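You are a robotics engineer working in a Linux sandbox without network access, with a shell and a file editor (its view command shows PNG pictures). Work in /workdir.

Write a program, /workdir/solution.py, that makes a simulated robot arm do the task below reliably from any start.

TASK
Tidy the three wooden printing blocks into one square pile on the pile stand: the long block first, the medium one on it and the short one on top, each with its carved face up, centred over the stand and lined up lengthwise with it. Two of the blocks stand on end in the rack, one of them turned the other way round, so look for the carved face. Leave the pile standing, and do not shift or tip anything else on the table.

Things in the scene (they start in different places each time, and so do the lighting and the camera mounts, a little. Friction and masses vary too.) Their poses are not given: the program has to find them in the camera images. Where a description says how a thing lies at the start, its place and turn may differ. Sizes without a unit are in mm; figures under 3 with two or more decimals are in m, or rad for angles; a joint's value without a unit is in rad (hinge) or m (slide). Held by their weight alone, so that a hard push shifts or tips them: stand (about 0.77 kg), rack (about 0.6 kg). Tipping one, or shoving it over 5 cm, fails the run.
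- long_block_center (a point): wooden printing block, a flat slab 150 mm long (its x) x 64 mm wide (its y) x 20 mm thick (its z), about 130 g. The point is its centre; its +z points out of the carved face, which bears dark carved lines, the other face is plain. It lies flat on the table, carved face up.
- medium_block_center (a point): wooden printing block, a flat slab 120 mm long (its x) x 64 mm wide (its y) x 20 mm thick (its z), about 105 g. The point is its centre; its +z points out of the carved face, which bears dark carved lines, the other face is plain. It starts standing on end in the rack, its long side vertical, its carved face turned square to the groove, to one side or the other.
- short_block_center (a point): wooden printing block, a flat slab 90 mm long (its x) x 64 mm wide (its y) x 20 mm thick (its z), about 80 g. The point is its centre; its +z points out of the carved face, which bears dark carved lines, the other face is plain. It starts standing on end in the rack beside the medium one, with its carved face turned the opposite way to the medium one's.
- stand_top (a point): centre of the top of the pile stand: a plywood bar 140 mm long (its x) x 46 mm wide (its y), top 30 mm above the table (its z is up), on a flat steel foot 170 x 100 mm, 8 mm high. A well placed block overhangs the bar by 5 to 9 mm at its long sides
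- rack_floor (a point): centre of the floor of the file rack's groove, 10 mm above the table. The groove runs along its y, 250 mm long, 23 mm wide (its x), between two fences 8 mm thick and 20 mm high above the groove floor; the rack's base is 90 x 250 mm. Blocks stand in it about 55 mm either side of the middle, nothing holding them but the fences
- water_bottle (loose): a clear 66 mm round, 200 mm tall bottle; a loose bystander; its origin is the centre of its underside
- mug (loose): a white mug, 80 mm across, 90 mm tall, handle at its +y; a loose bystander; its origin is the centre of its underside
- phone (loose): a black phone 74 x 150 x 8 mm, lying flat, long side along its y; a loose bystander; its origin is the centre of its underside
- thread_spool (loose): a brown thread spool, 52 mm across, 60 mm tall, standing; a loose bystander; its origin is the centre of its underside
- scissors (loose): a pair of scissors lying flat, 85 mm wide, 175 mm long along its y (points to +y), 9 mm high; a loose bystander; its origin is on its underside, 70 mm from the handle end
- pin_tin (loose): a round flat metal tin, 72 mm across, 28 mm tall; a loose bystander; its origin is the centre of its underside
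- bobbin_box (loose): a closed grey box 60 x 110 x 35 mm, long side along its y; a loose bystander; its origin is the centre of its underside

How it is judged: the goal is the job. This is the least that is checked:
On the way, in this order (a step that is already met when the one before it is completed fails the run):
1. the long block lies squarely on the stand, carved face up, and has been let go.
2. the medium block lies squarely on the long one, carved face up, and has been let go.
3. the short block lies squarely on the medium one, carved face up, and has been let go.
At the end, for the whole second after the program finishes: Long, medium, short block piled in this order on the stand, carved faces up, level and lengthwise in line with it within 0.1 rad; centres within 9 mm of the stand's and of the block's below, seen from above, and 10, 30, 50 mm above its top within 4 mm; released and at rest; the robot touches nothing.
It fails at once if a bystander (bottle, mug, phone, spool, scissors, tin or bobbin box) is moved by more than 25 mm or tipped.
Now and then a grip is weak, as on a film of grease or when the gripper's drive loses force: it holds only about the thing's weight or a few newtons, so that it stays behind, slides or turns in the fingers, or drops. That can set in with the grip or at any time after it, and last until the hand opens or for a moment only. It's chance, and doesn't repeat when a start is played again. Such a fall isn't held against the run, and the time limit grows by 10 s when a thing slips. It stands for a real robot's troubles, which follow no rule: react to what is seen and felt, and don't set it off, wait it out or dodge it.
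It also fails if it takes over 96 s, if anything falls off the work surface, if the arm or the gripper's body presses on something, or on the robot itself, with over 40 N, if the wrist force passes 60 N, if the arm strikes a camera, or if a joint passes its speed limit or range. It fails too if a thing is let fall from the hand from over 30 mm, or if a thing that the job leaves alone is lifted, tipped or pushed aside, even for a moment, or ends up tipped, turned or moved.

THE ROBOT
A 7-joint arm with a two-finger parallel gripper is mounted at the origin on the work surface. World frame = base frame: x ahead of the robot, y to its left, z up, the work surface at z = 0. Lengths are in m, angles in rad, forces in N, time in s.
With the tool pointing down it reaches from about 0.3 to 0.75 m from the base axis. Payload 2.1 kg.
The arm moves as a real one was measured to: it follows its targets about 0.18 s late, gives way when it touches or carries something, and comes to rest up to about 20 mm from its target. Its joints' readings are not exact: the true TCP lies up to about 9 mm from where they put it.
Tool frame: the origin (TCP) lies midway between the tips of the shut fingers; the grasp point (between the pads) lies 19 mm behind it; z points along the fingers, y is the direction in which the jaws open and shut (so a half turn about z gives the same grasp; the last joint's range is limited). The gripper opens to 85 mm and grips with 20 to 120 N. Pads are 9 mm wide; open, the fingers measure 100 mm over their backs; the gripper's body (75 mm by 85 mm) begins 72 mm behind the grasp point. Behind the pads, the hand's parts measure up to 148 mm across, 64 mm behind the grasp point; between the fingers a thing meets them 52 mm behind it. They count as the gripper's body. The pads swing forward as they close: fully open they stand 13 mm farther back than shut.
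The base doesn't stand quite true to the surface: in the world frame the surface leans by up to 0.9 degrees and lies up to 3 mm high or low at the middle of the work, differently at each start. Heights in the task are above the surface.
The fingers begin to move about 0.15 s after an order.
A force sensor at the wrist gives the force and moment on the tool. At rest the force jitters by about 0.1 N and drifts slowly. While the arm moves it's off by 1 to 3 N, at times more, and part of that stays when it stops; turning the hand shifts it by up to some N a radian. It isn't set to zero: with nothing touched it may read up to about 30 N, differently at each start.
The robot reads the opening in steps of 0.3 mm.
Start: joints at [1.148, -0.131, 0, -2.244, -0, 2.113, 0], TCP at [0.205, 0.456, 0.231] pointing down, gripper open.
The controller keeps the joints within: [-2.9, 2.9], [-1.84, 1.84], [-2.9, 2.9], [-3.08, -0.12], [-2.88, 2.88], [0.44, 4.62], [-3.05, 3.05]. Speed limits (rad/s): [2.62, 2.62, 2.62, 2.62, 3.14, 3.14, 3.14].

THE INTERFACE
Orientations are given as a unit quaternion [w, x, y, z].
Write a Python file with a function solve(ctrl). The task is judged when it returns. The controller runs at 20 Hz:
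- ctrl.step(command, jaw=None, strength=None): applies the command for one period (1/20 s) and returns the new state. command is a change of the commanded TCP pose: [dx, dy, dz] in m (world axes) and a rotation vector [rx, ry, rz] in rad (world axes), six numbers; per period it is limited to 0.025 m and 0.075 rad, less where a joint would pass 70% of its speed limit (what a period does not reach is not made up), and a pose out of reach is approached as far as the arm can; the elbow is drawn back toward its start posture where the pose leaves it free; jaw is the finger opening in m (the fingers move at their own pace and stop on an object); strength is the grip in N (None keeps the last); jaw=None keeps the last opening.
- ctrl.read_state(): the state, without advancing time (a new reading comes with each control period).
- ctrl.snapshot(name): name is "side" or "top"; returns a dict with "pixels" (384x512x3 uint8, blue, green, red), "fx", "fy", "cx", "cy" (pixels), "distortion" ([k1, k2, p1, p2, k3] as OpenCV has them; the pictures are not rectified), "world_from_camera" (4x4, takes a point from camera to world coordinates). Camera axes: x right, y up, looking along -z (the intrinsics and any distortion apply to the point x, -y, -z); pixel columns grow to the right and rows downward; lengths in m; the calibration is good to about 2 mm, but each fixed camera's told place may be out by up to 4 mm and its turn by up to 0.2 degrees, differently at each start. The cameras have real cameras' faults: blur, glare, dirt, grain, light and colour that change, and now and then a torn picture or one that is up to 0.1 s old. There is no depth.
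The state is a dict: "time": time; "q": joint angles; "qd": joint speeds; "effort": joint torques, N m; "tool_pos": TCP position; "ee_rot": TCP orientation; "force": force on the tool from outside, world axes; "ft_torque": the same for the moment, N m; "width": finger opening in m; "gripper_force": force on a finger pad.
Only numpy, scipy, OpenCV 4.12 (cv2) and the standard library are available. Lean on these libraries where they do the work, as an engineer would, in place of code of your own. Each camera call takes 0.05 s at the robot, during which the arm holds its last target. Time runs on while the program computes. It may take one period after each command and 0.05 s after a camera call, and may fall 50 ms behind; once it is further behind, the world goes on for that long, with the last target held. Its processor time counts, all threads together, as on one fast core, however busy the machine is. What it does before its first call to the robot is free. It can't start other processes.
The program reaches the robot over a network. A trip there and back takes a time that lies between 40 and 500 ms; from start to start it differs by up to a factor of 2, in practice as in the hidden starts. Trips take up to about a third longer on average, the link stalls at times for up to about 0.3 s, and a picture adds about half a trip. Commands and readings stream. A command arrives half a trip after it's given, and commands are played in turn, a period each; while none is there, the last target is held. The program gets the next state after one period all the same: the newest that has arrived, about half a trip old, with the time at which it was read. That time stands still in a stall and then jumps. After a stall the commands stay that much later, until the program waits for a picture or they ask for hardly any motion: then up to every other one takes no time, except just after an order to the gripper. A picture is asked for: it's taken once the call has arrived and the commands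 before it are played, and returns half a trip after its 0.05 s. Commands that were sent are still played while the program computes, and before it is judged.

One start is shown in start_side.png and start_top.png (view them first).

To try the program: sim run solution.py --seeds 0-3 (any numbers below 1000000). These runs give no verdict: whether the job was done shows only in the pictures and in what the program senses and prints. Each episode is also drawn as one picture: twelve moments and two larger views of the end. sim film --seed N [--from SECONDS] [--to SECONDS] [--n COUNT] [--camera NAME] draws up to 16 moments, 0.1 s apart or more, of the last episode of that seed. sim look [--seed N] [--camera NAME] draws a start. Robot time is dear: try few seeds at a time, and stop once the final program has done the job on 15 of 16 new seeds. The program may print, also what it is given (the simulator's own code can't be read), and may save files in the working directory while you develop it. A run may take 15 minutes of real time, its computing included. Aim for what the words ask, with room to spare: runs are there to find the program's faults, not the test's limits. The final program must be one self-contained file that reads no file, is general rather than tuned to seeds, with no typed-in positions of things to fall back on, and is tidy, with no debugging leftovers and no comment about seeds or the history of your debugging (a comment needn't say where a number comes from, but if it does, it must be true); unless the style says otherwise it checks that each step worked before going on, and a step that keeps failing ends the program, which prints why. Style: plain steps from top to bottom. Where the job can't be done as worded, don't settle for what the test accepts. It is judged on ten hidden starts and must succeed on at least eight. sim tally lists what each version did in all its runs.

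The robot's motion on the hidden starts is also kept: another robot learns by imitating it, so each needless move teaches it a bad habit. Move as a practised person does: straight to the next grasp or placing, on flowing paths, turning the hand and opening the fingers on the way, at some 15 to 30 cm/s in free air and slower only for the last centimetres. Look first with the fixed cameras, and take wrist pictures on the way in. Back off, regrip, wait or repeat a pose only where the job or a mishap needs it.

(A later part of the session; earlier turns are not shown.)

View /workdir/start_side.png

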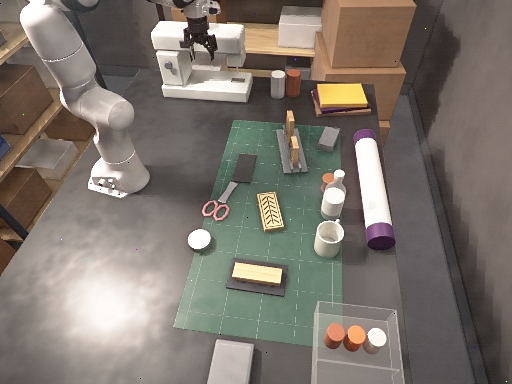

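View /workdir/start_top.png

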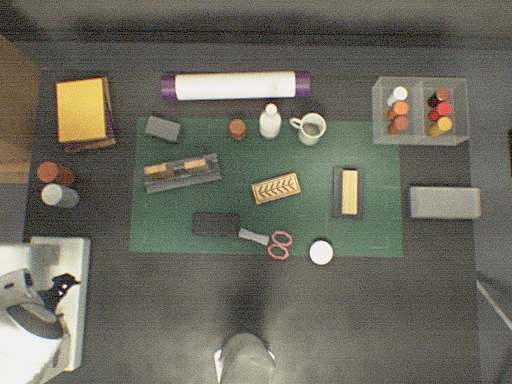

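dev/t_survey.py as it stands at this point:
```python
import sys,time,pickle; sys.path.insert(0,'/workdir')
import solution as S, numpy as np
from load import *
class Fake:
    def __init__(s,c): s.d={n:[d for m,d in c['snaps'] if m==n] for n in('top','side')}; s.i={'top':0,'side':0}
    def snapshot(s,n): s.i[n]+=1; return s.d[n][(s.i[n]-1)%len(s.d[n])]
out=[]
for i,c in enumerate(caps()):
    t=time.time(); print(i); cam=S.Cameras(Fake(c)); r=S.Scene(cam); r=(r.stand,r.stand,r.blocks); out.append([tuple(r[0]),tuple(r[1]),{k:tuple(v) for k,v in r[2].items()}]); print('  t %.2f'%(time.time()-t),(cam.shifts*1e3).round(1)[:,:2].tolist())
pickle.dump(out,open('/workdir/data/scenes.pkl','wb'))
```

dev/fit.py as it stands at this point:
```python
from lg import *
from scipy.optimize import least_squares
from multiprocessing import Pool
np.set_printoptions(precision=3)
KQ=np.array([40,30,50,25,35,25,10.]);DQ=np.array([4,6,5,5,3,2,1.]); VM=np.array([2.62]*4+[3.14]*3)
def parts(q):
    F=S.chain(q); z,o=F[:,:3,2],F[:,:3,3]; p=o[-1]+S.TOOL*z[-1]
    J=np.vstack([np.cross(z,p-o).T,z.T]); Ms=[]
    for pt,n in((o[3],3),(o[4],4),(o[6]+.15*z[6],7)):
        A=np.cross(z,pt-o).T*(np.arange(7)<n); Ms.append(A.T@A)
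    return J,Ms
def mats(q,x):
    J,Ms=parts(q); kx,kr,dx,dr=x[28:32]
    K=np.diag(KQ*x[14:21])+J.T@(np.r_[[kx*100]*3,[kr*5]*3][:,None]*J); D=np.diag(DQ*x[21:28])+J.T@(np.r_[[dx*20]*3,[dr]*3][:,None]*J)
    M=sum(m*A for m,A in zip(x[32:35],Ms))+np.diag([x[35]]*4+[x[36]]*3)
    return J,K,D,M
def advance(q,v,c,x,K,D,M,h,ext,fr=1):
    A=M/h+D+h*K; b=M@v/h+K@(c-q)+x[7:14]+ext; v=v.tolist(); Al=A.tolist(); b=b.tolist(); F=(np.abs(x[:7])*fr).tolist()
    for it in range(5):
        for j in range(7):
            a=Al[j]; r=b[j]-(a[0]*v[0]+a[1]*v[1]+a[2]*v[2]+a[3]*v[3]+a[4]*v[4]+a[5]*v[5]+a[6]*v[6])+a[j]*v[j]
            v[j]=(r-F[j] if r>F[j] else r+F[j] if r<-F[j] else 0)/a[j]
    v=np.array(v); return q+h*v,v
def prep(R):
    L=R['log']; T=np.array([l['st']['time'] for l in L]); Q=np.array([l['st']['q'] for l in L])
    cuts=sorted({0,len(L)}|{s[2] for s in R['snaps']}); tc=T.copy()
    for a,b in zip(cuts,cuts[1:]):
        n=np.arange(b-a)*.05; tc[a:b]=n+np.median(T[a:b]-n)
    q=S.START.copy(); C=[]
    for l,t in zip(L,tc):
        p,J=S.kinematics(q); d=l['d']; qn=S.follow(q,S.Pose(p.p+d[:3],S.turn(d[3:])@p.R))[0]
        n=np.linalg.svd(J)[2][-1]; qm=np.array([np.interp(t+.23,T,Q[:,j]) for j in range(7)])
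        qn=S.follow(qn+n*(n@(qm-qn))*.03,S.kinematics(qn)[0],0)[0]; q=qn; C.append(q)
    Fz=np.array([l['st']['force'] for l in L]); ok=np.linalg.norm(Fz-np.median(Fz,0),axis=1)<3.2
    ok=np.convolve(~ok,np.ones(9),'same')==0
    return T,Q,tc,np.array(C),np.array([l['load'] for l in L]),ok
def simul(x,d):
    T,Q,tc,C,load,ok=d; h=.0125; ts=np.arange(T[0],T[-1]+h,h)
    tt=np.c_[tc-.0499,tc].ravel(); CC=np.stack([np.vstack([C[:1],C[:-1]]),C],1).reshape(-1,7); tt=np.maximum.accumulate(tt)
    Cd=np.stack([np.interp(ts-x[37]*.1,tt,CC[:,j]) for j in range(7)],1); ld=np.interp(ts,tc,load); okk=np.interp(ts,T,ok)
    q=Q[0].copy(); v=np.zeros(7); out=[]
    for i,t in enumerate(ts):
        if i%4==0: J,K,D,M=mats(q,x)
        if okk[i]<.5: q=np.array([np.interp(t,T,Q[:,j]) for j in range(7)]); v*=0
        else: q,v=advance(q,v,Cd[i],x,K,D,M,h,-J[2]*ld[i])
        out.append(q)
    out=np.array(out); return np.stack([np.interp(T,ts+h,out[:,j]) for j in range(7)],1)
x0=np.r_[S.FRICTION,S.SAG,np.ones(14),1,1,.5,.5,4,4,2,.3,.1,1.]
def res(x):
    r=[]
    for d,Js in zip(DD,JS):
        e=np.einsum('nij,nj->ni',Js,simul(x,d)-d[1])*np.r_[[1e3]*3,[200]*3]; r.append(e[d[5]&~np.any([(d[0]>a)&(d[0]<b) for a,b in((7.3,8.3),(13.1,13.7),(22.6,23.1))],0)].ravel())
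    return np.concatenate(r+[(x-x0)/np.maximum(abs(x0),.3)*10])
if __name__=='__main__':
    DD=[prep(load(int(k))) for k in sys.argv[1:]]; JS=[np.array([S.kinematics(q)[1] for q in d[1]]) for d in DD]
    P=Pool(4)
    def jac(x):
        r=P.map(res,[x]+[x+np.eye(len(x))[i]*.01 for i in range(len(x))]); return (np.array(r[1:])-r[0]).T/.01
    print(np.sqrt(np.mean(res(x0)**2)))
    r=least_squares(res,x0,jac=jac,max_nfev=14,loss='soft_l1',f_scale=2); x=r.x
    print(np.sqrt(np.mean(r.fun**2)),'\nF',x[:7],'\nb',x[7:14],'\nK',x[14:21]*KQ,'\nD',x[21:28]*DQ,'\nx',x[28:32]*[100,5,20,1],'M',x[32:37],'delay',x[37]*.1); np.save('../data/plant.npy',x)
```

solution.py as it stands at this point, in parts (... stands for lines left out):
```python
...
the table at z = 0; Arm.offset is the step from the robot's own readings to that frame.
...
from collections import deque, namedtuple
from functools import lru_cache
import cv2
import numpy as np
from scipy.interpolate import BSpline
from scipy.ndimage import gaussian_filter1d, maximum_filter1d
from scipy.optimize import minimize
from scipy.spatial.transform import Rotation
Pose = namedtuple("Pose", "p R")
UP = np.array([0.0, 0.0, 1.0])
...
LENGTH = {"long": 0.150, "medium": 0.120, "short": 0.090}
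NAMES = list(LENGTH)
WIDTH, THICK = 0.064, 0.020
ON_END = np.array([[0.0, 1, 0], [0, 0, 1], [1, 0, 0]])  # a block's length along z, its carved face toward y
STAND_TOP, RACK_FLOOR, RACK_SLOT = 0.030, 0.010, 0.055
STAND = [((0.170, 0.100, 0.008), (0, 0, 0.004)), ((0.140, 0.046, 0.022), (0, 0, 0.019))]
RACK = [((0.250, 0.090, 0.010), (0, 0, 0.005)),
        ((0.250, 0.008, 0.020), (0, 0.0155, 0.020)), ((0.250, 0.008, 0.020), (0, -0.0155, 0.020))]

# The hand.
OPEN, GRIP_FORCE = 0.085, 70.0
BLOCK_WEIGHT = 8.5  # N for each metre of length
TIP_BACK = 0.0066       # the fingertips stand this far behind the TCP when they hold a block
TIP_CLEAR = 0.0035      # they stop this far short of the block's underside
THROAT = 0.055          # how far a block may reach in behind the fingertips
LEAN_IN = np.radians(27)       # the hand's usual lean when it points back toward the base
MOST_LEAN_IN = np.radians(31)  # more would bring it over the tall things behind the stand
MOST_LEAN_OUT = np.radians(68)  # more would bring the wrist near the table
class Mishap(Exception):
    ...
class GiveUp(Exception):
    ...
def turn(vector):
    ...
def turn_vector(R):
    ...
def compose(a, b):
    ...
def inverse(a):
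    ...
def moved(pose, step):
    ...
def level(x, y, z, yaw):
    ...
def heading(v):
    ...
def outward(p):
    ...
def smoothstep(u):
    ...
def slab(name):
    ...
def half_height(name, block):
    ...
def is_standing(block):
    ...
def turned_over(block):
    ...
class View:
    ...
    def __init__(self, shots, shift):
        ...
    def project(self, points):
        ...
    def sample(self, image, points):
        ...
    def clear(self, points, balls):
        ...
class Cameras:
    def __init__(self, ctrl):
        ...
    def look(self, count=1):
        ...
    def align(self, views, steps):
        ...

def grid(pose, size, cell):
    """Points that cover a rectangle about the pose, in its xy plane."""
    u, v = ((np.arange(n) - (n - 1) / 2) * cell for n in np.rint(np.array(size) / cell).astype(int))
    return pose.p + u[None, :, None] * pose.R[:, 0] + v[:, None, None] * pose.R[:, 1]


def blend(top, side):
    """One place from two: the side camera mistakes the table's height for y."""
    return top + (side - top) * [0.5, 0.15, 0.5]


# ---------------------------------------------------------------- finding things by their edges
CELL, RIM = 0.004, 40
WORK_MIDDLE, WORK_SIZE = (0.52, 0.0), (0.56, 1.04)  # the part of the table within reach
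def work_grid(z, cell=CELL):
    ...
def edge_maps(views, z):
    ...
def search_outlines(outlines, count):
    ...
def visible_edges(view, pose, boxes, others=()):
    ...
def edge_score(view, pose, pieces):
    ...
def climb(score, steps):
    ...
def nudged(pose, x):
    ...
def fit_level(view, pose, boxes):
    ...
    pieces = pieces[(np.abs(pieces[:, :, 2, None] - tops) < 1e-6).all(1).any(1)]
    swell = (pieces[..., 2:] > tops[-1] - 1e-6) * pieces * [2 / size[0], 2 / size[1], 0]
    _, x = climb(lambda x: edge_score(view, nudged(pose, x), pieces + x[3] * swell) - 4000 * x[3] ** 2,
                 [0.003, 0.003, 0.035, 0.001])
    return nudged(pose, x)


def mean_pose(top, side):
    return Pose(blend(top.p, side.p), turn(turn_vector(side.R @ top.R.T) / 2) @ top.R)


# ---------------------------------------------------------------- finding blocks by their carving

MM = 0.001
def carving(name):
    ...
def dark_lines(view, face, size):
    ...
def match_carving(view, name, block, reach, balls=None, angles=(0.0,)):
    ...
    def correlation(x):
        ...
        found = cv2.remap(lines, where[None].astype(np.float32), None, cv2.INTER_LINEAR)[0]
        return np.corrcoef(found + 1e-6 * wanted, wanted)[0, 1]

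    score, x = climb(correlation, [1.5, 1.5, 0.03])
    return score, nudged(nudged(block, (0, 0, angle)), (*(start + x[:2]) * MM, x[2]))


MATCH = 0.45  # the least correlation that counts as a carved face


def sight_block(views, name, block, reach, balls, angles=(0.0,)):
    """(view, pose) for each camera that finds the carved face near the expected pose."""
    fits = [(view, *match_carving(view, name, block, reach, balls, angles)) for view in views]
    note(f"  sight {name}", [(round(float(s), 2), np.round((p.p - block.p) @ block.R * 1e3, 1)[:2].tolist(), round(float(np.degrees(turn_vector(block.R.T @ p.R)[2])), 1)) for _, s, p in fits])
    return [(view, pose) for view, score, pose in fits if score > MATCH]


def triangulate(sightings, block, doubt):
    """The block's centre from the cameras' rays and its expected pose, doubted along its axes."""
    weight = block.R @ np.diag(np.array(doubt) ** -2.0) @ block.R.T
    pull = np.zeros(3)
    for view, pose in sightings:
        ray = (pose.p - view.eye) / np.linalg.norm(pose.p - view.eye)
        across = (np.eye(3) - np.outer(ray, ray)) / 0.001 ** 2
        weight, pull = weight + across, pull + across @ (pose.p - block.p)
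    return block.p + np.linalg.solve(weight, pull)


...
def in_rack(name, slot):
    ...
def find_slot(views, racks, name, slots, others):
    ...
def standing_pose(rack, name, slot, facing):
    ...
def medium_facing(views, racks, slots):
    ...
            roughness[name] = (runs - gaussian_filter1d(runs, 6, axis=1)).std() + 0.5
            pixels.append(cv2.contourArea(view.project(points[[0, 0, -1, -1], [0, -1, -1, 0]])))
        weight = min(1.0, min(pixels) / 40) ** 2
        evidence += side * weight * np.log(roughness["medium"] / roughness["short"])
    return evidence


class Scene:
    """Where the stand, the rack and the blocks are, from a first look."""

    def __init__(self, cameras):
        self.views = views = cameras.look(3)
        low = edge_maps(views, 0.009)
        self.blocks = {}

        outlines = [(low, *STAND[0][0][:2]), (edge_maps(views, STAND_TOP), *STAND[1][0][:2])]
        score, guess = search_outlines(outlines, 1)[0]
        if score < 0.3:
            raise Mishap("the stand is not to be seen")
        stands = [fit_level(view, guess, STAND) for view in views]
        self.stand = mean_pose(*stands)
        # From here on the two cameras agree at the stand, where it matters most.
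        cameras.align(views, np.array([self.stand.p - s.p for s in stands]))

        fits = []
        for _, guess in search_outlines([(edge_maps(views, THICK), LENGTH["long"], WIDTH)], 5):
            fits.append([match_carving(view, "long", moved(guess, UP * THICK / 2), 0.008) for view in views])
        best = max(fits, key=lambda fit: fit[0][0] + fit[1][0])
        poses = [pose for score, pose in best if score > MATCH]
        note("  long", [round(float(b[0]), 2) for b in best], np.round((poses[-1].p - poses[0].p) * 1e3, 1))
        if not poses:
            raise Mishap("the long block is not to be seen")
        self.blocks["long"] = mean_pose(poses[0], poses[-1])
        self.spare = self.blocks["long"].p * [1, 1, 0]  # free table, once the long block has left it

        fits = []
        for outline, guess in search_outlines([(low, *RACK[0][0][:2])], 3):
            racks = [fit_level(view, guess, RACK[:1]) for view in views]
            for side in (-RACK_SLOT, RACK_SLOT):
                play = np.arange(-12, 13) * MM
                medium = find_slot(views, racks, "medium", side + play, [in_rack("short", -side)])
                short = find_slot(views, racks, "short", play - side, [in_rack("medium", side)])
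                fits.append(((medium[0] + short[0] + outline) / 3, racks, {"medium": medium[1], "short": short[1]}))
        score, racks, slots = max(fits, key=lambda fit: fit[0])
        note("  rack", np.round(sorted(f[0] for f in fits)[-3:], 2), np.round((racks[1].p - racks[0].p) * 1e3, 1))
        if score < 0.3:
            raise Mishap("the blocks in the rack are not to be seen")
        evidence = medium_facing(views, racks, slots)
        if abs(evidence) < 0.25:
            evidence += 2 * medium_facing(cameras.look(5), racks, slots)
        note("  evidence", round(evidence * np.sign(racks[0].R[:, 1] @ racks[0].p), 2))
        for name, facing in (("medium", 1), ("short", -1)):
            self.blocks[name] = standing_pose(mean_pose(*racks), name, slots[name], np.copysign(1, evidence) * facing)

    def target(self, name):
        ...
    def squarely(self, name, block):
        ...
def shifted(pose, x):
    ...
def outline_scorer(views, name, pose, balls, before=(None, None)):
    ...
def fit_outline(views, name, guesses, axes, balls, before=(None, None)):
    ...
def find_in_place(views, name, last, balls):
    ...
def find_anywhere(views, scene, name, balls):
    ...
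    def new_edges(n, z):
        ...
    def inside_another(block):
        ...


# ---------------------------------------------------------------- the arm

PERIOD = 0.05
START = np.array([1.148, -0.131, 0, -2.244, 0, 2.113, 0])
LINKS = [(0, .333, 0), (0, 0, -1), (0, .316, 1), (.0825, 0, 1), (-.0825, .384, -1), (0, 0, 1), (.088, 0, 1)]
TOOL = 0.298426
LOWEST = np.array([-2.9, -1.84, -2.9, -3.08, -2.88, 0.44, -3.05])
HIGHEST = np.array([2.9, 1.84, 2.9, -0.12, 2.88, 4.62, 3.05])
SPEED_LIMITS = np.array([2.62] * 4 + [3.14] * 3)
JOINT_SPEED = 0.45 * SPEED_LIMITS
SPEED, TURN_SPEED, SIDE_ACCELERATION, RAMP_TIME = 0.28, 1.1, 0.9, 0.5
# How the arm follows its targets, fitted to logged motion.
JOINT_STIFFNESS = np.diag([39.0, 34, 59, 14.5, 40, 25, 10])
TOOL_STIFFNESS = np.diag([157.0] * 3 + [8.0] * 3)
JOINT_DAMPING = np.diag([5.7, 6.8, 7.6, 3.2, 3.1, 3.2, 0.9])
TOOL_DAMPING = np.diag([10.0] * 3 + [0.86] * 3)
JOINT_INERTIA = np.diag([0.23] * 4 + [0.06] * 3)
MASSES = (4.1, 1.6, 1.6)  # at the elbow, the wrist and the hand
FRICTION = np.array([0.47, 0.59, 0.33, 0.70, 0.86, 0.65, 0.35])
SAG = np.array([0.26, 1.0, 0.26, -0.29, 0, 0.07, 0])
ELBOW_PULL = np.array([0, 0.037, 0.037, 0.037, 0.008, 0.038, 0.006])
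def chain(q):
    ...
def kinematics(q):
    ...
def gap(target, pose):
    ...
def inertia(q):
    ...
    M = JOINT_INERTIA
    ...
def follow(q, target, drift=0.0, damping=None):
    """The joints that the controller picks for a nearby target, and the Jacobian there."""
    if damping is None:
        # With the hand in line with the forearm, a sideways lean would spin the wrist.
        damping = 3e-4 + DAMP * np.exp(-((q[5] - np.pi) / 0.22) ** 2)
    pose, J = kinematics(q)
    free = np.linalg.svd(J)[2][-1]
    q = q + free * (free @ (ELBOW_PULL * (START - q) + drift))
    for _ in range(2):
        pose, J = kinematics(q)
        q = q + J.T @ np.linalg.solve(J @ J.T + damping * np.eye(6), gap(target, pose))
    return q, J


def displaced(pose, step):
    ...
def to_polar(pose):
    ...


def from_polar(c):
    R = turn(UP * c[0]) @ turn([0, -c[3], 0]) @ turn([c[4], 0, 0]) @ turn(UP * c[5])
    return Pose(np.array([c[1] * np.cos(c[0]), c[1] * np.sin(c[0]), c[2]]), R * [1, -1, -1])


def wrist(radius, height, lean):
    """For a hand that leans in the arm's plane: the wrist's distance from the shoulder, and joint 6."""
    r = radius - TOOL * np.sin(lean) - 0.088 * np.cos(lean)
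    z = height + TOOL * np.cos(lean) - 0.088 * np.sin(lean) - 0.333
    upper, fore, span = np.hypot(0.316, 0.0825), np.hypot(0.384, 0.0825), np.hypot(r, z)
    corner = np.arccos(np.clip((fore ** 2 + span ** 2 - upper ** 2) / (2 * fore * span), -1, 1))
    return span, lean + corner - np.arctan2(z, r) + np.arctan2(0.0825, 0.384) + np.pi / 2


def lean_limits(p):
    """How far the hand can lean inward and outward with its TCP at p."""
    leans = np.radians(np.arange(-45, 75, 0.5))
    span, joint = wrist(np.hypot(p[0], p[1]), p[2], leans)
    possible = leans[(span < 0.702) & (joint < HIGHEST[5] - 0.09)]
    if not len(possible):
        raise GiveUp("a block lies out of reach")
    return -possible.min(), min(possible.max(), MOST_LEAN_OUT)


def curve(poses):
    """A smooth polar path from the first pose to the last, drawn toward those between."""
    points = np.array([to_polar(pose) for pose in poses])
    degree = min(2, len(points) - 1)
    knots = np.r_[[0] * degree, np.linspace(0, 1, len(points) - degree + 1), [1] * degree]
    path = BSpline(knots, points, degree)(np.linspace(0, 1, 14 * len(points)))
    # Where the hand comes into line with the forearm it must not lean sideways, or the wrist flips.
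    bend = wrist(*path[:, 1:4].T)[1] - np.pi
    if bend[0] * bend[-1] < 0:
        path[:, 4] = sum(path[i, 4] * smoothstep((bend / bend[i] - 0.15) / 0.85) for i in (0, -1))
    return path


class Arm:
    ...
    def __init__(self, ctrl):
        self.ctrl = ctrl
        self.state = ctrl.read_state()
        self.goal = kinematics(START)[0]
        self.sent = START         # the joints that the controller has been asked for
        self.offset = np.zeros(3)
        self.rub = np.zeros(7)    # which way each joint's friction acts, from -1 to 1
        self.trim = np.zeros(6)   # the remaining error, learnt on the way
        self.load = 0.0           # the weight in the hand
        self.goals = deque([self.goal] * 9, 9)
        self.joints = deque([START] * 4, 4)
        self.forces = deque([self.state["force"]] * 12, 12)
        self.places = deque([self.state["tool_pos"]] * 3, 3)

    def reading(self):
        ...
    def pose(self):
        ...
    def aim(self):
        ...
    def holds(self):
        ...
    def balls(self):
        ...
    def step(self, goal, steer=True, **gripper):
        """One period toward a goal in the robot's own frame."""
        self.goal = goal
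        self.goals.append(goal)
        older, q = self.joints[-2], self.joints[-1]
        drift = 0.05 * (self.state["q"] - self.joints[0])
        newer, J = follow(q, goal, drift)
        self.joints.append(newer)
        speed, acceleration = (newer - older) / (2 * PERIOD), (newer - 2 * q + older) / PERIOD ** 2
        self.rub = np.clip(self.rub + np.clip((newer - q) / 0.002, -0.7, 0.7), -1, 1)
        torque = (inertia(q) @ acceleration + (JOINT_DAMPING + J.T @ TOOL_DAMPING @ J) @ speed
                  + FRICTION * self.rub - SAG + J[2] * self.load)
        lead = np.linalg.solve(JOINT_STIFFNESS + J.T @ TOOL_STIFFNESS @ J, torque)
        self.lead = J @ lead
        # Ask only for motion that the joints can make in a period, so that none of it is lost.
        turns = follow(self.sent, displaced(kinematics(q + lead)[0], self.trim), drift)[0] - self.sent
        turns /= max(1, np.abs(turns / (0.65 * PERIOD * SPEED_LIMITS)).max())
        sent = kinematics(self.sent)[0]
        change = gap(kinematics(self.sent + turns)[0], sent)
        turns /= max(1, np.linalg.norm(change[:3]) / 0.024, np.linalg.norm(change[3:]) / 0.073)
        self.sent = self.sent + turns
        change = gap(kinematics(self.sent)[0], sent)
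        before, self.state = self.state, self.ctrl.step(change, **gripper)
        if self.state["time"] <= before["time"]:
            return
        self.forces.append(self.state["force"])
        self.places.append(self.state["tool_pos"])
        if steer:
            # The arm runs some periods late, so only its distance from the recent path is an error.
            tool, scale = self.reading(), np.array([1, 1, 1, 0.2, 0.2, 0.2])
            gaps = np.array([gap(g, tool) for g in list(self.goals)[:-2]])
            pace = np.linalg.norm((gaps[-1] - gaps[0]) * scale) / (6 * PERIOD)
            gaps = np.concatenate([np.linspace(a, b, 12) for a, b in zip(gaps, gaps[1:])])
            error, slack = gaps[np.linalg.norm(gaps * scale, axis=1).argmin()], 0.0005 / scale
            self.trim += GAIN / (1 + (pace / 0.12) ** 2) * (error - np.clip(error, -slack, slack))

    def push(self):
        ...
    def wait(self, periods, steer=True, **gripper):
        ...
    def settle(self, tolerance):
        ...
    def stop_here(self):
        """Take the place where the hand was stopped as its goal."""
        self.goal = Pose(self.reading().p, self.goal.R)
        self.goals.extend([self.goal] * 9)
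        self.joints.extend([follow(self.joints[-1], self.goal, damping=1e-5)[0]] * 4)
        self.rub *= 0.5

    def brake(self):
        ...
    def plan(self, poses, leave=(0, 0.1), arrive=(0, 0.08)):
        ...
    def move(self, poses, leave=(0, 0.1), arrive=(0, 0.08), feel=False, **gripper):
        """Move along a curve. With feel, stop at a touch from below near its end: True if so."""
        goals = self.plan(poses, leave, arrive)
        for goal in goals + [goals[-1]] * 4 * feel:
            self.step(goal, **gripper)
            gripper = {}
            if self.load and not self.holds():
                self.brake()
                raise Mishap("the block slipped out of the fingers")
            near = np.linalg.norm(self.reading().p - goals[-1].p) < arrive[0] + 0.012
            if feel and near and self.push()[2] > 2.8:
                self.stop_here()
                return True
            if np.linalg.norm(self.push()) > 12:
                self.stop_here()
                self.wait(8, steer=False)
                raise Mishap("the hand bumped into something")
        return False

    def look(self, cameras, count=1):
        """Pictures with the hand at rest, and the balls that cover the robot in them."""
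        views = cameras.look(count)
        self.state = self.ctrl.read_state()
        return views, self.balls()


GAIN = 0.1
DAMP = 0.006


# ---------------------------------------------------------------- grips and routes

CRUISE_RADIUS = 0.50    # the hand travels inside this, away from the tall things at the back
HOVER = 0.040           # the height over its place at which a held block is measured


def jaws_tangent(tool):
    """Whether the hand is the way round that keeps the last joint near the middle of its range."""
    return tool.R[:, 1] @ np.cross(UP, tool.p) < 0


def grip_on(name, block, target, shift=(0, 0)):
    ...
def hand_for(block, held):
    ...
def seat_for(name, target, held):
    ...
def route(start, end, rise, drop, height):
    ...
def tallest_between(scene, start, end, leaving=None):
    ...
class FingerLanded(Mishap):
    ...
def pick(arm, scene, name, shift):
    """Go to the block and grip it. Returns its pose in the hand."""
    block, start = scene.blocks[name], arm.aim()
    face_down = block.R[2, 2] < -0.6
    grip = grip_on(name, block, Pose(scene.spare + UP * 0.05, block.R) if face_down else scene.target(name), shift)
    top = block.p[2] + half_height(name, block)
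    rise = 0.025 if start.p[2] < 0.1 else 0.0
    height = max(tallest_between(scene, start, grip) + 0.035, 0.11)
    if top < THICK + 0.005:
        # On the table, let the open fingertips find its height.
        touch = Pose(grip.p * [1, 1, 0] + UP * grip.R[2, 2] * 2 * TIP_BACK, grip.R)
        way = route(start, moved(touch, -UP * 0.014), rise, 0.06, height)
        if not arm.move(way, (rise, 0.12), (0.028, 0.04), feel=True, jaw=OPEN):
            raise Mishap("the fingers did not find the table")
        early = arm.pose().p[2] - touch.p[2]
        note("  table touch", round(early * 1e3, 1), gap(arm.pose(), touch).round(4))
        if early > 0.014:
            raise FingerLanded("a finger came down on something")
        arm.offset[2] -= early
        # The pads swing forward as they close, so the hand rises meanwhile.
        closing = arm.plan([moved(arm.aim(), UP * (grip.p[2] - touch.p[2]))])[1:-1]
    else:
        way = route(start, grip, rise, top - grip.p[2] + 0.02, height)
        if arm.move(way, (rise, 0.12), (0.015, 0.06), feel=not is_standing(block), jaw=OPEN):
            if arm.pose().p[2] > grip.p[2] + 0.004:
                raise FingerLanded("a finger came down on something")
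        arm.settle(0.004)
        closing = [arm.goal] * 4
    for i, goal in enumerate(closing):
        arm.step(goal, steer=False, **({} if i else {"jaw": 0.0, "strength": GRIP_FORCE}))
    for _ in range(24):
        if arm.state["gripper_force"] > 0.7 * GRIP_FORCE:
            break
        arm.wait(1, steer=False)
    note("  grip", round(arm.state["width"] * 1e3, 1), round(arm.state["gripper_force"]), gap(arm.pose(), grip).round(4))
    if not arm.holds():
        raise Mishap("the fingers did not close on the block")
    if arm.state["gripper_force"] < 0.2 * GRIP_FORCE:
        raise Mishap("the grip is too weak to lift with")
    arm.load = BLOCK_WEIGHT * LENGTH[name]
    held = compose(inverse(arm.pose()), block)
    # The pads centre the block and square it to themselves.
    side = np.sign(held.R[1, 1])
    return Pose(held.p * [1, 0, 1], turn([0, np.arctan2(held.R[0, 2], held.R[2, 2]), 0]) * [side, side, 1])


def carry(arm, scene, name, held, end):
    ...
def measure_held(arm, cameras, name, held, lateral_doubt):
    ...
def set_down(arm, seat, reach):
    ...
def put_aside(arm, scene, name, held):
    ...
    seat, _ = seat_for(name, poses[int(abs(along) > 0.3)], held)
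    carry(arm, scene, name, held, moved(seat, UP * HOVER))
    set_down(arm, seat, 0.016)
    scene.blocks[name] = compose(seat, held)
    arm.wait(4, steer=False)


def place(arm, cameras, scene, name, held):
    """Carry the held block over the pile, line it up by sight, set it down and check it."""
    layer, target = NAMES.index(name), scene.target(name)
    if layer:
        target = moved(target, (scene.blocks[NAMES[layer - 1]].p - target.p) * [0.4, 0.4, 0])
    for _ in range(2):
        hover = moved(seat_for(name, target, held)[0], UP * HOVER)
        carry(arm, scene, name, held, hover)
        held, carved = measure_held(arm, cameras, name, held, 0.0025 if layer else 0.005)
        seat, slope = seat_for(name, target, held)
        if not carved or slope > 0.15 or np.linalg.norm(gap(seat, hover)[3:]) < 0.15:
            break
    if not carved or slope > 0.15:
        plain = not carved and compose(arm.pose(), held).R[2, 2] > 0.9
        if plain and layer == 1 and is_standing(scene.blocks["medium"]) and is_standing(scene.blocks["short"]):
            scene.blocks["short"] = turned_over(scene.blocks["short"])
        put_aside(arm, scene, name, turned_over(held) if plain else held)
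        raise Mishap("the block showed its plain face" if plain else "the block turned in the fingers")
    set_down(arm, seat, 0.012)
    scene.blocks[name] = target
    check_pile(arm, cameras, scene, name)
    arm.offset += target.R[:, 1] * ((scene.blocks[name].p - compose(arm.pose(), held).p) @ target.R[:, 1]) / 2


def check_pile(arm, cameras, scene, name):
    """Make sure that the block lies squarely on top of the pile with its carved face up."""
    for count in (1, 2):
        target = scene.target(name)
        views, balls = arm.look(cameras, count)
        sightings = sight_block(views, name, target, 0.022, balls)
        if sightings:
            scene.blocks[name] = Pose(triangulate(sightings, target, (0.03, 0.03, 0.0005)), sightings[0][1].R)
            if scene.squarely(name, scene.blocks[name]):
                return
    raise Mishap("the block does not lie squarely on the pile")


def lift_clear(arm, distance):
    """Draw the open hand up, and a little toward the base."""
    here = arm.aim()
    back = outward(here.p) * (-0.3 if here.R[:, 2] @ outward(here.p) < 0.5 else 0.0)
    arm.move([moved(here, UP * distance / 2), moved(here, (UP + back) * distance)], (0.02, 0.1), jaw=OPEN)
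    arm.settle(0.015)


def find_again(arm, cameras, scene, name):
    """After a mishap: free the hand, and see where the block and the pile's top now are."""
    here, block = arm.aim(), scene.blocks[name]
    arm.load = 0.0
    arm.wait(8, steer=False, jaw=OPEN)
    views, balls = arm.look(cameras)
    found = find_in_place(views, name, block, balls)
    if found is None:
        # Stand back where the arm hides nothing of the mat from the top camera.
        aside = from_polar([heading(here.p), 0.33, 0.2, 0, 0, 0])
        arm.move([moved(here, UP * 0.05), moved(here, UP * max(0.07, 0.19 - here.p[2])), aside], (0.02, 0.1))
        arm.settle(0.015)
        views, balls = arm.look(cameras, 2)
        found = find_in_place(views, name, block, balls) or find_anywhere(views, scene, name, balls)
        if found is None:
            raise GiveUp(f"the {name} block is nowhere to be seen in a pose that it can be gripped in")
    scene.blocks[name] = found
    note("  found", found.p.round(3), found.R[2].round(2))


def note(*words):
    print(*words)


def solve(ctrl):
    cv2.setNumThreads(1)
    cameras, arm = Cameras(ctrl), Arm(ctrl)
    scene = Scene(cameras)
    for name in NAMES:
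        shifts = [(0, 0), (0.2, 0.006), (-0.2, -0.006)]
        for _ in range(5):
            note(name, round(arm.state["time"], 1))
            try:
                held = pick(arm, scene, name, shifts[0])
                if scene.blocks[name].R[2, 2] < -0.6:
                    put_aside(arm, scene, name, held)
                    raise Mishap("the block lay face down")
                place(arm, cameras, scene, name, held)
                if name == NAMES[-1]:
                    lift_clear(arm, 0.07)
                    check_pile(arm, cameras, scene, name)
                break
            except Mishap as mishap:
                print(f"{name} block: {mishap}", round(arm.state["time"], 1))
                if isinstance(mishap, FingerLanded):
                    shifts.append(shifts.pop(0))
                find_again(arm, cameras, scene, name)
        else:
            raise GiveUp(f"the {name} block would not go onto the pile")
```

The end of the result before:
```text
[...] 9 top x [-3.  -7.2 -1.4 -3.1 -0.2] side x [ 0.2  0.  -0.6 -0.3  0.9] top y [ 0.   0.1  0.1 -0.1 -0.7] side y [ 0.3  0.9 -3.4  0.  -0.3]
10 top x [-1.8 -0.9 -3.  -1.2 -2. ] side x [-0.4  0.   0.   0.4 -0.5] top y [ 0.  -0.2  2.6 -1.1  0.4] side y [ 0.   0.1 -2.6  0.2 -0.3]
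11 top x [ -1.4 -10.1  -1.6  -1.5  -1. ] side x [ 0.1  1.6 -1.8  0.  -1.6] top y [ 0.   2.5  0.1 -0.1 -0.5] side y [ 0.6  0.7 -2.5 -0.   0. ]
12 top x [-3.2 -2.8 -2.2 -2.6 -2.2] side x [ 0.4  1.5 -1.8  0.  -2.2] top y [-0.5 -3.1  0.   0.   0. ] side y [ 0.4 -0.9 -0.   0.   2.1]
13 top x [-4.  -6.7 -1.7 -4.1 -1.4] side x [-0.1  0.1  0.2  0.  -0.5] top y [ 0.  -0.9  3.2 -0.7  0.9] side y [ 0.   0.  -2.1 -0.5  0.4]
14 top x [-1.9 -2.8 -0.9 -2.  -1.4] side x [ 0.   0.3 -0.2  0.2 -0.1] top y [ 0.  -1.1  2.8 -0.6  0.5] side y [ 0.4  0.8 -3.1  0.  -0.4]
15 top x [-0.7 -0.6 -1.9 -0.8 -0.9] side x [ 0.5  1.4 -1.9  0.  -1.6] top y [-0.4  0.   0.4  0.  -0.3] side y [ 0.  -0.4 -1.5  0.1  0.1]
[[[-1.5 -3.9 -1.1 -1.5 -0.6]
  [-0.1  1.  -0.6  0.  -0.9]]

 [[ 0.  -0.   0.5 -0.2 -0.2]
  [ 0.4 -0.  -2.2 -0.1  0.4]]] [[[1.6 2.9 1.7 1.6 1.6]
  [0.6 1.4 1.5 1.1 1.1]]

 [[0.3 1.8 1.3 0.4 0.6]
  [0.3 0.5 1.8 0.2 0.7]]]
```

```bash
cd /workdir; python3 - <<'E'
s=open('solution.py').read()
def rep(a,b):
    global s
    assert a in s,a
    s=s.replace(a,b)
def cut(a,b,new):
    global s
    i=s.index(a); j=s.index(b,i) if b else len(s); s=s[:i]+new+s[j:]
# scene
cut("        stands = [fit_level(view, guess, STAND)","        self.spare =",'''        stands = [fit_level(view, guess, STAND) for view in views]

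        fits = []
        for _, guess in search_outlines([(edge_maps(views, THICK), LENGTH["long"], WIDTH)], 5):
            fits.append([match_carving(view, "long", moved(guess, UP * THICK / 2), 0.008) for view in views])
        best = max(fits, key=lambda fit: fit[0][0] + fit[1][0])
        seen = [i for i in (0, 1) if best[i][0] > MATCH]
        if not seen:
            raise Mishap("the long block is not to be seen")

        # Shift the cameras so that they agree: in y at the stand, in x on the sharper carving.
        apart = stands[1].p - stands[0].p
        if len(seen) == 2:
            apart[0] = best[1][1].p[0] - best[0][1].p[0]
        steps = np.array([apart * TRUST_SIDE, apart * (TRUST_SIDE - 1)])
        cameras.align(views, steps)
        self.stand = Pose(stands[1].p + steps[1], mean_turn(stands))
        poses = [moved(best[i][1], steps[i]) for i in seen]
        self.blocks["long"] = Pose(triangulate(zip([views[i] for i in seen], poses), poses[0], (1, 1, 0.003)),
                                   mean_turn(poses))
        note("  long", [round(float(b[0]), 2) for b in best], self.blocks["long"].p.round(4), "stand", self.stand.p.round(3))
''')
cut("def blend(top","# ------","")
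cut("def mean_pose","# ------",'''def mean_turn(poses):
    return Rotation.from_matrix([pose.R for pose in poses]).mean().as_matrix()


''')
rep('''        for name, facing in (("medium", 1), ("short", -1)):
            self.blocks[name] = standing_pose(mean_pose(*racks), name,''','''        rack = Pose(triangulate(zip(views, racks), racks[0], (1, 1, 0.002)), mean_turn(racks))
        for name, facing in (("medium", 1), ("short", -1)):
            self.blocks[name] = standing_pose(rack, name,''')
rep('''class Scene:
''','''TRUST_SIDE = np.array([0.5, 0.15, 0.0])  # the side camera mistakes the table's height for y


class Scene:
''')
cut("def sight_block","def triangulate",'''def blown_out(view, block, balls):
    """Whether the camera cannot tell what is on the block's face, for glare or for the arm."""
    points = grid(moved(block, block.R[:, 2] * THICK / 2), (0.08, 0.05), 0.005)
    clear = view.clear(points, balls)
    return clear.mean() < 0.3 or np.percentile(view.sample(view.grey, points)[clear], 30) > 240


def sight_block(views, name, block, reach, balls, angles=(0.0,)):
    """(view, pose) for each camera that finds the carved face near the expected pose."""
    fits = [(view, *match_carving(view, name, block, reach, balls, angles)) for view in views]
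    note(f"  sight {name}", [(round(float(s), 2), np.round((p.p - block.p) @ block.R * 1e3, 1)[:2].tolist(), round(float(np.degrees(turn_vector(block.R.T @ p.R)[2])), 1)) for _, s, p in fits])
    if all(score < MATCH and blown_out(view, block, balls) for view, score, _ in fits):
        near = [nudged(block, (x, y, 0)) for x in np.arange(-3, 4) * 0.003 for y in np.arange(-3, 4) * 0.003]
        outlines = [(view, *fit_outline([view], name, [near], [0, 1, 5], balls)) for view in views]
        return [(view, pose) for view, score, pose in outlines if score > 0.2]
    return [(view, pose) for view, score, pose in fits if score > MATCH]


''')
rep("MATCH = 0.45 ","MATCH = 0.42 ")
# arm
cut("def wrist(radius","def lean_limits",'''def wrist_place(radius, height, lean):
    """For a hand that leans in the arm's plane: how far the wrist is out from and above the shoulder."""
    return (radius - TOOL * np.sin(lean) - 0.088 * np.cos(lean),
            height + TOOL * np.cos(lean) - 0.088 * np.sin(lean) - 0.333)


def wrist_bend(r, z, lean):
    """Joint 6 for that place of the wrist."""
    upper, fore, span = np.hypot(0.316, 0.0825), np.hypot(0.384, 0.0825), np.hypot(r, z)
    corner = np.arccos(np.clip((fore ** 2 + span ** 2 - upper ** 2) / (2 * fore * span), -1, 1))
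    return lean + corner - np.arctan2(z, r) + np.arctan2(0.0825, 0.384) + np.pi / 2


''')
rep('''    span, joint = wrist(np.hypot(p[0], p[1]), p[2], leans)
    possible = leans[(span < 0.702) & (joint < HIGHEST[5] - 0.09)]''','''    r, z = wrist_place(np.hypot(p[0], p[1]), p[2], leans)
    possible = leans[(np.hypot(r, z) < LONGEST_SPAN) & (wrist_bend(r, z, leans) < HIGHEST[5] - 0.09)]''')
rep('''    # Where the hand comes into line with the forearm it must not lean sideways, or the wrist flips.
    bend = wrist(*path[:, 1:4].T)[1] - np.pi
''','''    # Bulge outward where the elbow would fold too far.
    r, z = wrist_place(*path[:, 1:4].T)
    bulge = np.maximum(np.sqrt(np.maximum(SHORTEST_SPAN ** 2 - z ** 2, 0)) - r, 0)
    path[:, 1] += np.maximum(bulge - np.linspace(bulge[0], bulge[-1], len(path)), 0)
    # Where the hand comes into line with the forearm it must not lean sideways, or the wrist flips.
    bend = wrist_bend(r, z, path[:, 3]) - np.pi
''')
rep("TOOL = 0.298426\n","TOOL = 0.298426\nSHORTEST_SPAN, LONGEST_SPAN = 0.24, 0.702  # from shoulder to wrist, clear of the elbow's limits\n")
rep("3e-4 + DAMP *","3e-4 + 0.006 *"); rep("GAIN = 0.1\nDAMP = 0.006\n\n\n",""); rep("+= GAIN /","+= 0.1 /")
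rep('''        self.goals = deque([self.goal] * 9, 9)
''','''        self.stalled = 0          # periods without news from the robot
        self.late = 0             # periods by which a stall has put the commands back
        self.goals = deque([self.goal] * 14, 14)
''')
rep("self.goals.extend([self.goal] * 9)","self.goals.extend([self.goal] * 14)")
rep('''        if self.state["time"] <= before["time"]:
            return
''','''        self.stalled = self.stalled + 1 if self.state["time"] <= before["time"] else 0
        self.late = max(self.late, self.stalled)
        if self.stalled:
            return
''')
rep("for g in list(self.goals)[:-2]])","for g in list(self.goals)[-7 - self.late:-2]])")
rep("/ (6 * PERIOD)","/ ((len(gaps) - 1) * PERIOD)")
rep("        for goal in goals + [goals[-1]] * 4 * feel:","        self.forces.extend([self.state[\"force\"]] * 12)\n        for goal in goals + [goals[-1]] * (5 + self.late) * feel:")
rep("        self.state = self.ctrl.read_state()\n        return views","        self.state, self.late = self.ctrl.read_state(), 0\n        return views")
# pick
rep('''    if top < THICK + 0.005:
        # On the table, let the open fingertips find its height.
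        touch = Pose(grip.p * [1, 1, 0] + UP * grip.R[2, 2] * 2 * TIP_BACK, grip.R)
''','''    if top < THICK + 0.007 and abs(block.R[2, 2]) > 0.997:
        # On the table, let the open fingertips find its height.
        touch = moved(grip, UP * (grip.R[2, 2] * TIP_BACK - TIP_CLEAR))
''')
rep("(0.028, 0.04), feel","(0.028, 0.035), feel")
cut("        closing = arm.plan(","    for _ in range(24)",'''        closing = arm.plan([moved(arm.aim(), UP * (grip.p[2] - touch.p[2]))])[1:-1]
        for i, goal in enumerate(closing):
            arm.step(goal, steer=False, **(SHUT if i == 2 else {}))
    else:
        way = route(start, grip, rise, top - grip.p[2] + 0.02, height)
        if arm.move(way, (rise, 0.12), (0.015, 0.06), feel=not is_standing(block), jaw=OPEN):
            if arm.pose().p[2] > grip.p[2] + 0.004:
                raise FingerLanded("a finger came down on something")
        arm.settle(0.004)
        arm.wait(4, steer=False, **SHUT)
''')
rep("BLOCK_WEIGHT = 8.5",'SHUT = {"jaw": 0.0, "strength": GRIP_FORCE}\nBLOCK_WEIGHT = 8.5')
rep("    set_down(arm, seat, 0.012)\n","    set_down(arm, seat, 0.012)\n    if abs(held.R[2, 2]) > 0.98:\n        arm.offset[2] -= np.clip(arm.pose().p[2] - seat.p[2], -0.005, 0.005)\n")
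cut("def find_again","def note",'''def find_again(arm, cameras, scene, name):
    """See where the block has got to: from here if it has stayed put, else from further back."""
    here, block = arm.aim(), scene.blocks[name]
    views, balls = arm.look(cameras)
    found = find_in_place(views, name, block, balls)
    if found is None:
        if np.hypot(*here.p[:2]) > 0.34:
            # Stand back where the arm hides nothing of the mat from the top camera.
            aside = from_polar([heading(here.p), 0.33, 0.2, 0, 0, 0])
            arm.move([moved(here, UP * 0.04), moved(here, UP * max(0.06, 0.17 - here.p[2])), aside], (0.02, 0.1))
            arm.settle(0.015)
        views, balls = arm.look(cameras, 2)
        found = find_in_place(views, name, block, balls) or find_anywhere(views, scene, name, balls)
        if found is None:
            raise Mishap("it is nowhere to be seen in a pose that it can be gripped in")
    scene.blocks[name] = found
    note("  found", found.p.round(3), found.R[2].round(2))


def recover(arm, cameras, scene, layer):
    """After a mishap, free the hand and look again. Returns the layer to go on with."""
    name = NAMES[layer]
    if arm.load and arm.holds():
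        put_aside(arm, scene, name, arm.held)
    arm.load = 0.0
    if arm.state["width"] < OPEN - 0.005:
        arm.wait(8, steer=False, jaw=OPEN)
    find_again(arm, cameras, scene, name)
    if layer and np.linalg.norm((scene.blocks[name].p - scene.stand.p)[:2]) > 0.08:
        below = NAMES[layer - 1]
        find_again(arm, cameras, scene, below)
        if not scene.squarely(below, scene.blocks[below]):
            return layer - 1
    return layer


''')
cut("def solve(ctrl)",None,'''def first_look(cameras):
    for _ in range(TRIES):
        try:
            return Scene(cameras)
        except Mishap as mishap:
            reason = mishap
    raise GiveUp(reason)


def build_pile(arm, cameras):
    scene = first_look(cameras)
    # Where a finger meets something, the next grip is shifted along the block and across it.
    shifts = deque([(0, 0), (0.2, 0.006), (-0.2, -0.006)])
    layer, failures, in_trouble = 0, dict.fromkeys(NAMES, 0), False
    while layer < len(NAMES):
        try:
            if in_trouble:
                layer, in_trouble = recover(arm, cameras, scene, layer), False
            name = NAMES[layer]
            note(name, round(arm.state["time"], 1))
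            if not scene.squarely(name, scene.blocks[name]):
                pick(arm, scene, name, shifts[0])
                if scene.blocks[name].R[2, 2] < -0.6:
                    raise Mishap("it lies face down and must be stood on end first")
                place(arm, cameras, scene, name)
            if name == NAMES[-1]:
                lift_clear(arm, 0.07)
                check_pile(arm, cameras, scene, name)
            layer += 1
            shifts = deque(sorted(shifts, key=lambda shift: abs(shift[0])))
        except Mishap as mishap:
            name, in_trouble = NAMES[layer], True
            print(f"{name} block: {mishap}", round(arm.state["time"], 1))
            failures[name] += 1
            if failures[name] >= TRIES:
                raise GiveUp(f"the {name} block went wrong {TRIES} times") from mishap
            if isinstance(mishap, FingerLanded):
                shifts.rotate(-1)


def solve(ctrl):
    cv2.setNumThreads(1)
    try:
        build_pile(Arm(ctrl), Cameras(ctrl))
        print("The pile stands.")
    except GiveUp as reason:
        print(f"Stopped: {reason}.")
''')
rep("HOVER = 0.040 ","TRIES = 6\nHOVER = 0.040 ")
# the held pose lives on the arm
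rep("        self.load = 0.0           # the weight in the hand\n","        self.load = 0.0           # the weight in the hand\n        self.held = None          # the pose, in the hand, of the block that it holds\n")
rep('"""Go to the block and grip it. Returns its pose in the hand."""','"""Go to the block and grip it."""')
rep("    return Pose(held.p * [1, 0, 1], turn(","    arm.held = Pose(held.p * [1, 0, 1], turn(")
cut("def place(arm","def check_pile",'''def place(arm, cameras, scene, name):
    """Carry the held block over the pile, line it up by sight, set it down and check it."""
    layer, target = NAMES.index(name), scene.target(name)
    if layer:
        target = moved(target, (scene.blocks[NAMES[layer - 1]].p - target.p) * [0.4, 0.4, 0])
    for _ in range(2):
        hover = moved(seat_for(name, target, arm.held)[0], UP * HOVER)
        carry(arm, scene, name, arm.held, hover)
        arm.held, carved = measure_held(arm, cameras, name, arm.held, 0.0025 if layer else 0.005)
        if not carved and compose(arm.pose(), arm.held).R[2, 2] > 0.9:
            arm.held = turned_over(arm.held)
            if name == "medium" and is_standing(scene.blocks["medium"]):
                scene.blocks["short"] = turned_over(scene.blocks["short"])
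            raise Mishap("it shows its plain face")
        seat, slope = seat_for(name, target, arm.held)
        if not carved or slope > 0.15:
            raise Mishap("it has turned in the fingers")
        if np.linalg.norm(gap(seat, hover)[3:]) < 0.15:
            break
    set_down(arm, seat, 0.012)
    if abs(arm.held.R[2, 2]) > 0.98:
        arm.offset[2] -= np.clip(arm.pose().p[2] - seat.p[2], -0.005, 0.005)
    let_go_at = compose(arm.pose(), arm.held).p
    scene.blocks[name] = target
    check_pile(arm, cameras, scene, name)
    arm.offset += target.R[:, 1] * ((scene.blocks[name].p - let_go_at) @ target.R[:, 1]) / 2


''')
open('solution.py','w').write(s)

s=open('dev/fit.py').read()
s=s.replace("    return T,Q,tc,np.array(C),","""    st=np.diff(T,prepend=0)<=0
    for a,b in zip(cuts,cuts[1:]):
        k=np.nonzero(st[a:b])[0]
        if len(k): ok[a+max(k[0]-2,0):b]=False; tc[a:b]=np.arange(b-a)*.05+np.median((T[a:b]-np.arange(b-a)*.05)[:max(k[0],1)])
    return T,Q,tc,np.array(C),""").replace(",ok\ndef simul",",ok,np.array([l['st']['qd'] for l in L])\ndef simul").replace("T,Q,tc,C,load,ok=d","T,Q,tc,C,load,ok,QD=d").replace("v*=0","v=np.array([np.interp(t,T,QD[:,j]) for j in range(7)])").replace("e[d[5]&~np.any([(d[0]>a)&(d[0]<b) for a,b in((7.3,8.3),(13.1,13.7),(22.6,23.1))],0)]","e[d[5]]").replace("-J[2]*ld[i]","-J[2]*ld[i]*x[38]").replace(".3,.1,1.]",".3,.1,1.,1.]").replace("x[37]*.1);","x[37]*.1,x[38]);").replace("S.follow(q,S.Pose(p.p+d[:3],S.turn(d[3:])@p.R))","S.follow(q,S.Pose(p.p+d[:3],S.turn(d[3:])@p.R),0,1e-5)").replace("S.kinematics(qn)[0],0)[0]","S.kinematics(qn)[0],-S.ELBOW_PULL*(S.START-qn),1e-5)[0]")
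open('dev/fit.py','w').write(s)
E
cd dev; export OMP_NUM_THREADS=1; time python3 fit.py -1 -2 -3 -4; python3 t_survey.py | paste -sd' ' | sed 's/ \([0-9]*\)   long/\n\1 long/g'
```

```text
4.131536466959733
1.6690485583975256 
F [0.358 0.483 0.341 0.401 0.976 0.579 0.293] 
b [ 0.227  0.651  0.093 -0.206  0.052  0.027  0.017] 
K [42.251 22.491 55.759  8.484 46.712 24.288  8.714] 
D [5.46  3.996 7.169 1.914 4.396 2.541 0.954] 
x [100.125   5.159   7.281   0.809] M [ 3.698 -0.213  1.846  0.073  0.067] delay 0.11183680117683036 0.41134653037076946
0   long [0.86, 0.91] [ 0.4655 -0.3373  0.0106] stand [ 0.533 -0.15   0.   ]   rack [0.41 0.47 0.53] [-0.9  4.5  0. ]   evidence 1.18   t 0.43 [[1.8, -1.4], [-1.8, 8.0]]
1 long [0.88, 0.89] [ 0.4662 -0.3124  0.0104] stand [ 0.523 -0.173  0.   ]   rack [0.35 0.39 0.5 ] [-0.1  1.5  0. ]   evidence 2.32   t 0.37 [[-2.3, -0.2], [2.3, 0.9]]
2 long [0.86, 0.91] [ 0.5557 -0.3855  0.0076] stand [ 0.54  -0.057  0.   ]   rack [0.46 0.46 0.56] [-3.  -0.6  0. ]   evidence 0.51   t 0.38 [[0.4, 0.4], [-0.4, -2.3]]
3 long [0.89, 0.9] [ 0.4991 -0.3509  0.0107] stand [ 0.57  -0.106  0.   ]   rack [0.42 0.45 0.53] [-0.4 -0.7  0. ]   evidence 1.38   t 0.38 [[0.8, -0.1], [-0.8, 0.8]]
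4 long [0.85, 0.62] [ 0.5342 -0.0549  0.0149] stand [ 0.477 -0.351  0.   ]   rack [0.4  0.42 0.54] [-0.3  7.8  0. ]   evidence 2.01   t 0.36 [[0.6, -0.9], [-0.6, 4.9]]
5 long [0.83, 0.93] [ 0.4627 -0.3658  0.0107] stand [ 0.628 -0.113  0.   ]   rack [0.42 0.44 0.49] [-2.4 -0.8  0. ]   evidence 1.69   t 0.37 [[0.8, 0.3], [-0.8, -1.6]]
6 long [0.86, 0.92] [ 0.4777 -0.3775  0.0111] stand [ 0.505 -0.085  0.   ]   rack [0.38 0.38 0.51] [1.6 0.7 0. ]   evidence 2.01   t 0.36 [[1.2, 0.7], [-1.2, -4.0]]
7 long [0.82, 0.84] [ 0.5388 -0.0919  0.0102] stand [ 0.444 -0.342  0.   ]   rack [0.38 0.41 0.45] [-1.1 -0.6  0. ]   evidence 0.56   t 0.38 [[-3.9, -0.0], [3.9, 0.2]]
8 long [0.91, 0.92] [ 0.5196 -0.3158  0.0131] stand [ 0.499 -0.095  0.   ]   rack [0.47 0.48 0.54] [0.2 0.2 0. ]   evidence 0.27   t 0.37 [[-0.4, -0.9], [0.4, 5.2]]
9 long [0.88, 0.77] [ 0.5097 -0.0407  0.0123] stand [ 0.528 -0.3    0.   ]   rack [0.43 0.45 0.53] [-0.6  3.8  0. ]   evidence 1.56   t 0.36 [[-0.7, 0.2], [0.7, -0.9]]
10 long [0.9, 0.85] [ 0.4795 -0.1242  0.0116] stand [ 0.498 -0.409  0.   ]   rack [0.46 0.46 0.49] [-0.8  2.9  0. ]   evidence 0.45   t 0.39 [[-1.0, 0.9], [1.0, -5.3]]
11 long [0.9, 0.89] [ 0.5069 -0.2828  0.0105] stand [ 0.479 -0.102  0.   ]   rack [0.36 0.41 0.49] [-0.3 -0.5  0. ]   evidence 0.95   t 0.37 [[-2.8, -0.0], [2.8, 0.1]]
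12 long [0.8, 0.88] [ 0.405  -0.34    0.0109] stand [ 0.548 -0.093  0.   ]   rack [0.37 0.38 0.46] [1.  1.4 0. ]   evidence 3.5   t 0.37 [[2.4, -0.1], [-2.4, 0.7]]
13 long [0.85, 0.87] [ 0.5581 -0.0739  0.0093] stand [ 0.509 -0.282  0.   ]   rack [0.36 0.44 0.5 ] [-0.5 -4.8  0. ]   evidence 2.61   t 0.37 [[-2.7, 0.5], [2.7, -2.7]]
14 long [0.87, 0.83] [ 0.6021 -0.1467  0.0074] stand [ 0.473 -0.339  0.   ]   rack [0.42 0.48 0.5 ] [ 3.2 -8.7  0. ]   evidence 0.9   t 0.38 [[0.5, -0.2], [-0.5, 1.1]]
15 long [0.89, 0.9] [ 0.4786 -0.3217  0.0091] stand [ 0.542 -0.055  0.   ]   rack [0.48 0.5  0.55] [ 0.4 -2.   0. ]   evidence 1.42   t 0.38 [[0.3, -0.6], [-0.3, 3.2]]
/workdir/dev/fit.py:18: RuntimeWarning: invalid value encountered in matmul
  A=M/h+D+h*K; b=M@v/h+K@(c-q)+x[7:14]+ext; v=v.tolist(); Al=A.tolist(); b=b.tolist(); F=(np.abs(x[:7])*fr).tolist()
/workdir/dev/fit.py:18: RuntimeWarning: invalid value encountered in add
  A=M/h+D+h*K; b=M@v/h+K@(c-q)+x[7:14]+ext; v=v.tolist(); Al=A.tolist(); b=b.tolist(); F=(np.abs(x[:7])*fr).tolist()
/workdir/solution.py:596: RuntimeWarning: invalid value encountered in cos
  for (a, d, twist), c, s in zip(LINKS, np.cos(q), np.sin(q)):
/workdir/solution.py:596: RuntimeWarning: invalid value encountered in sin
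  for (a, d, twist), c, s in zip(LINKS, np.cos(q), np.sin(q)):

real	1m1.606s
user	3m4.502s
sys	0m0.136s
```

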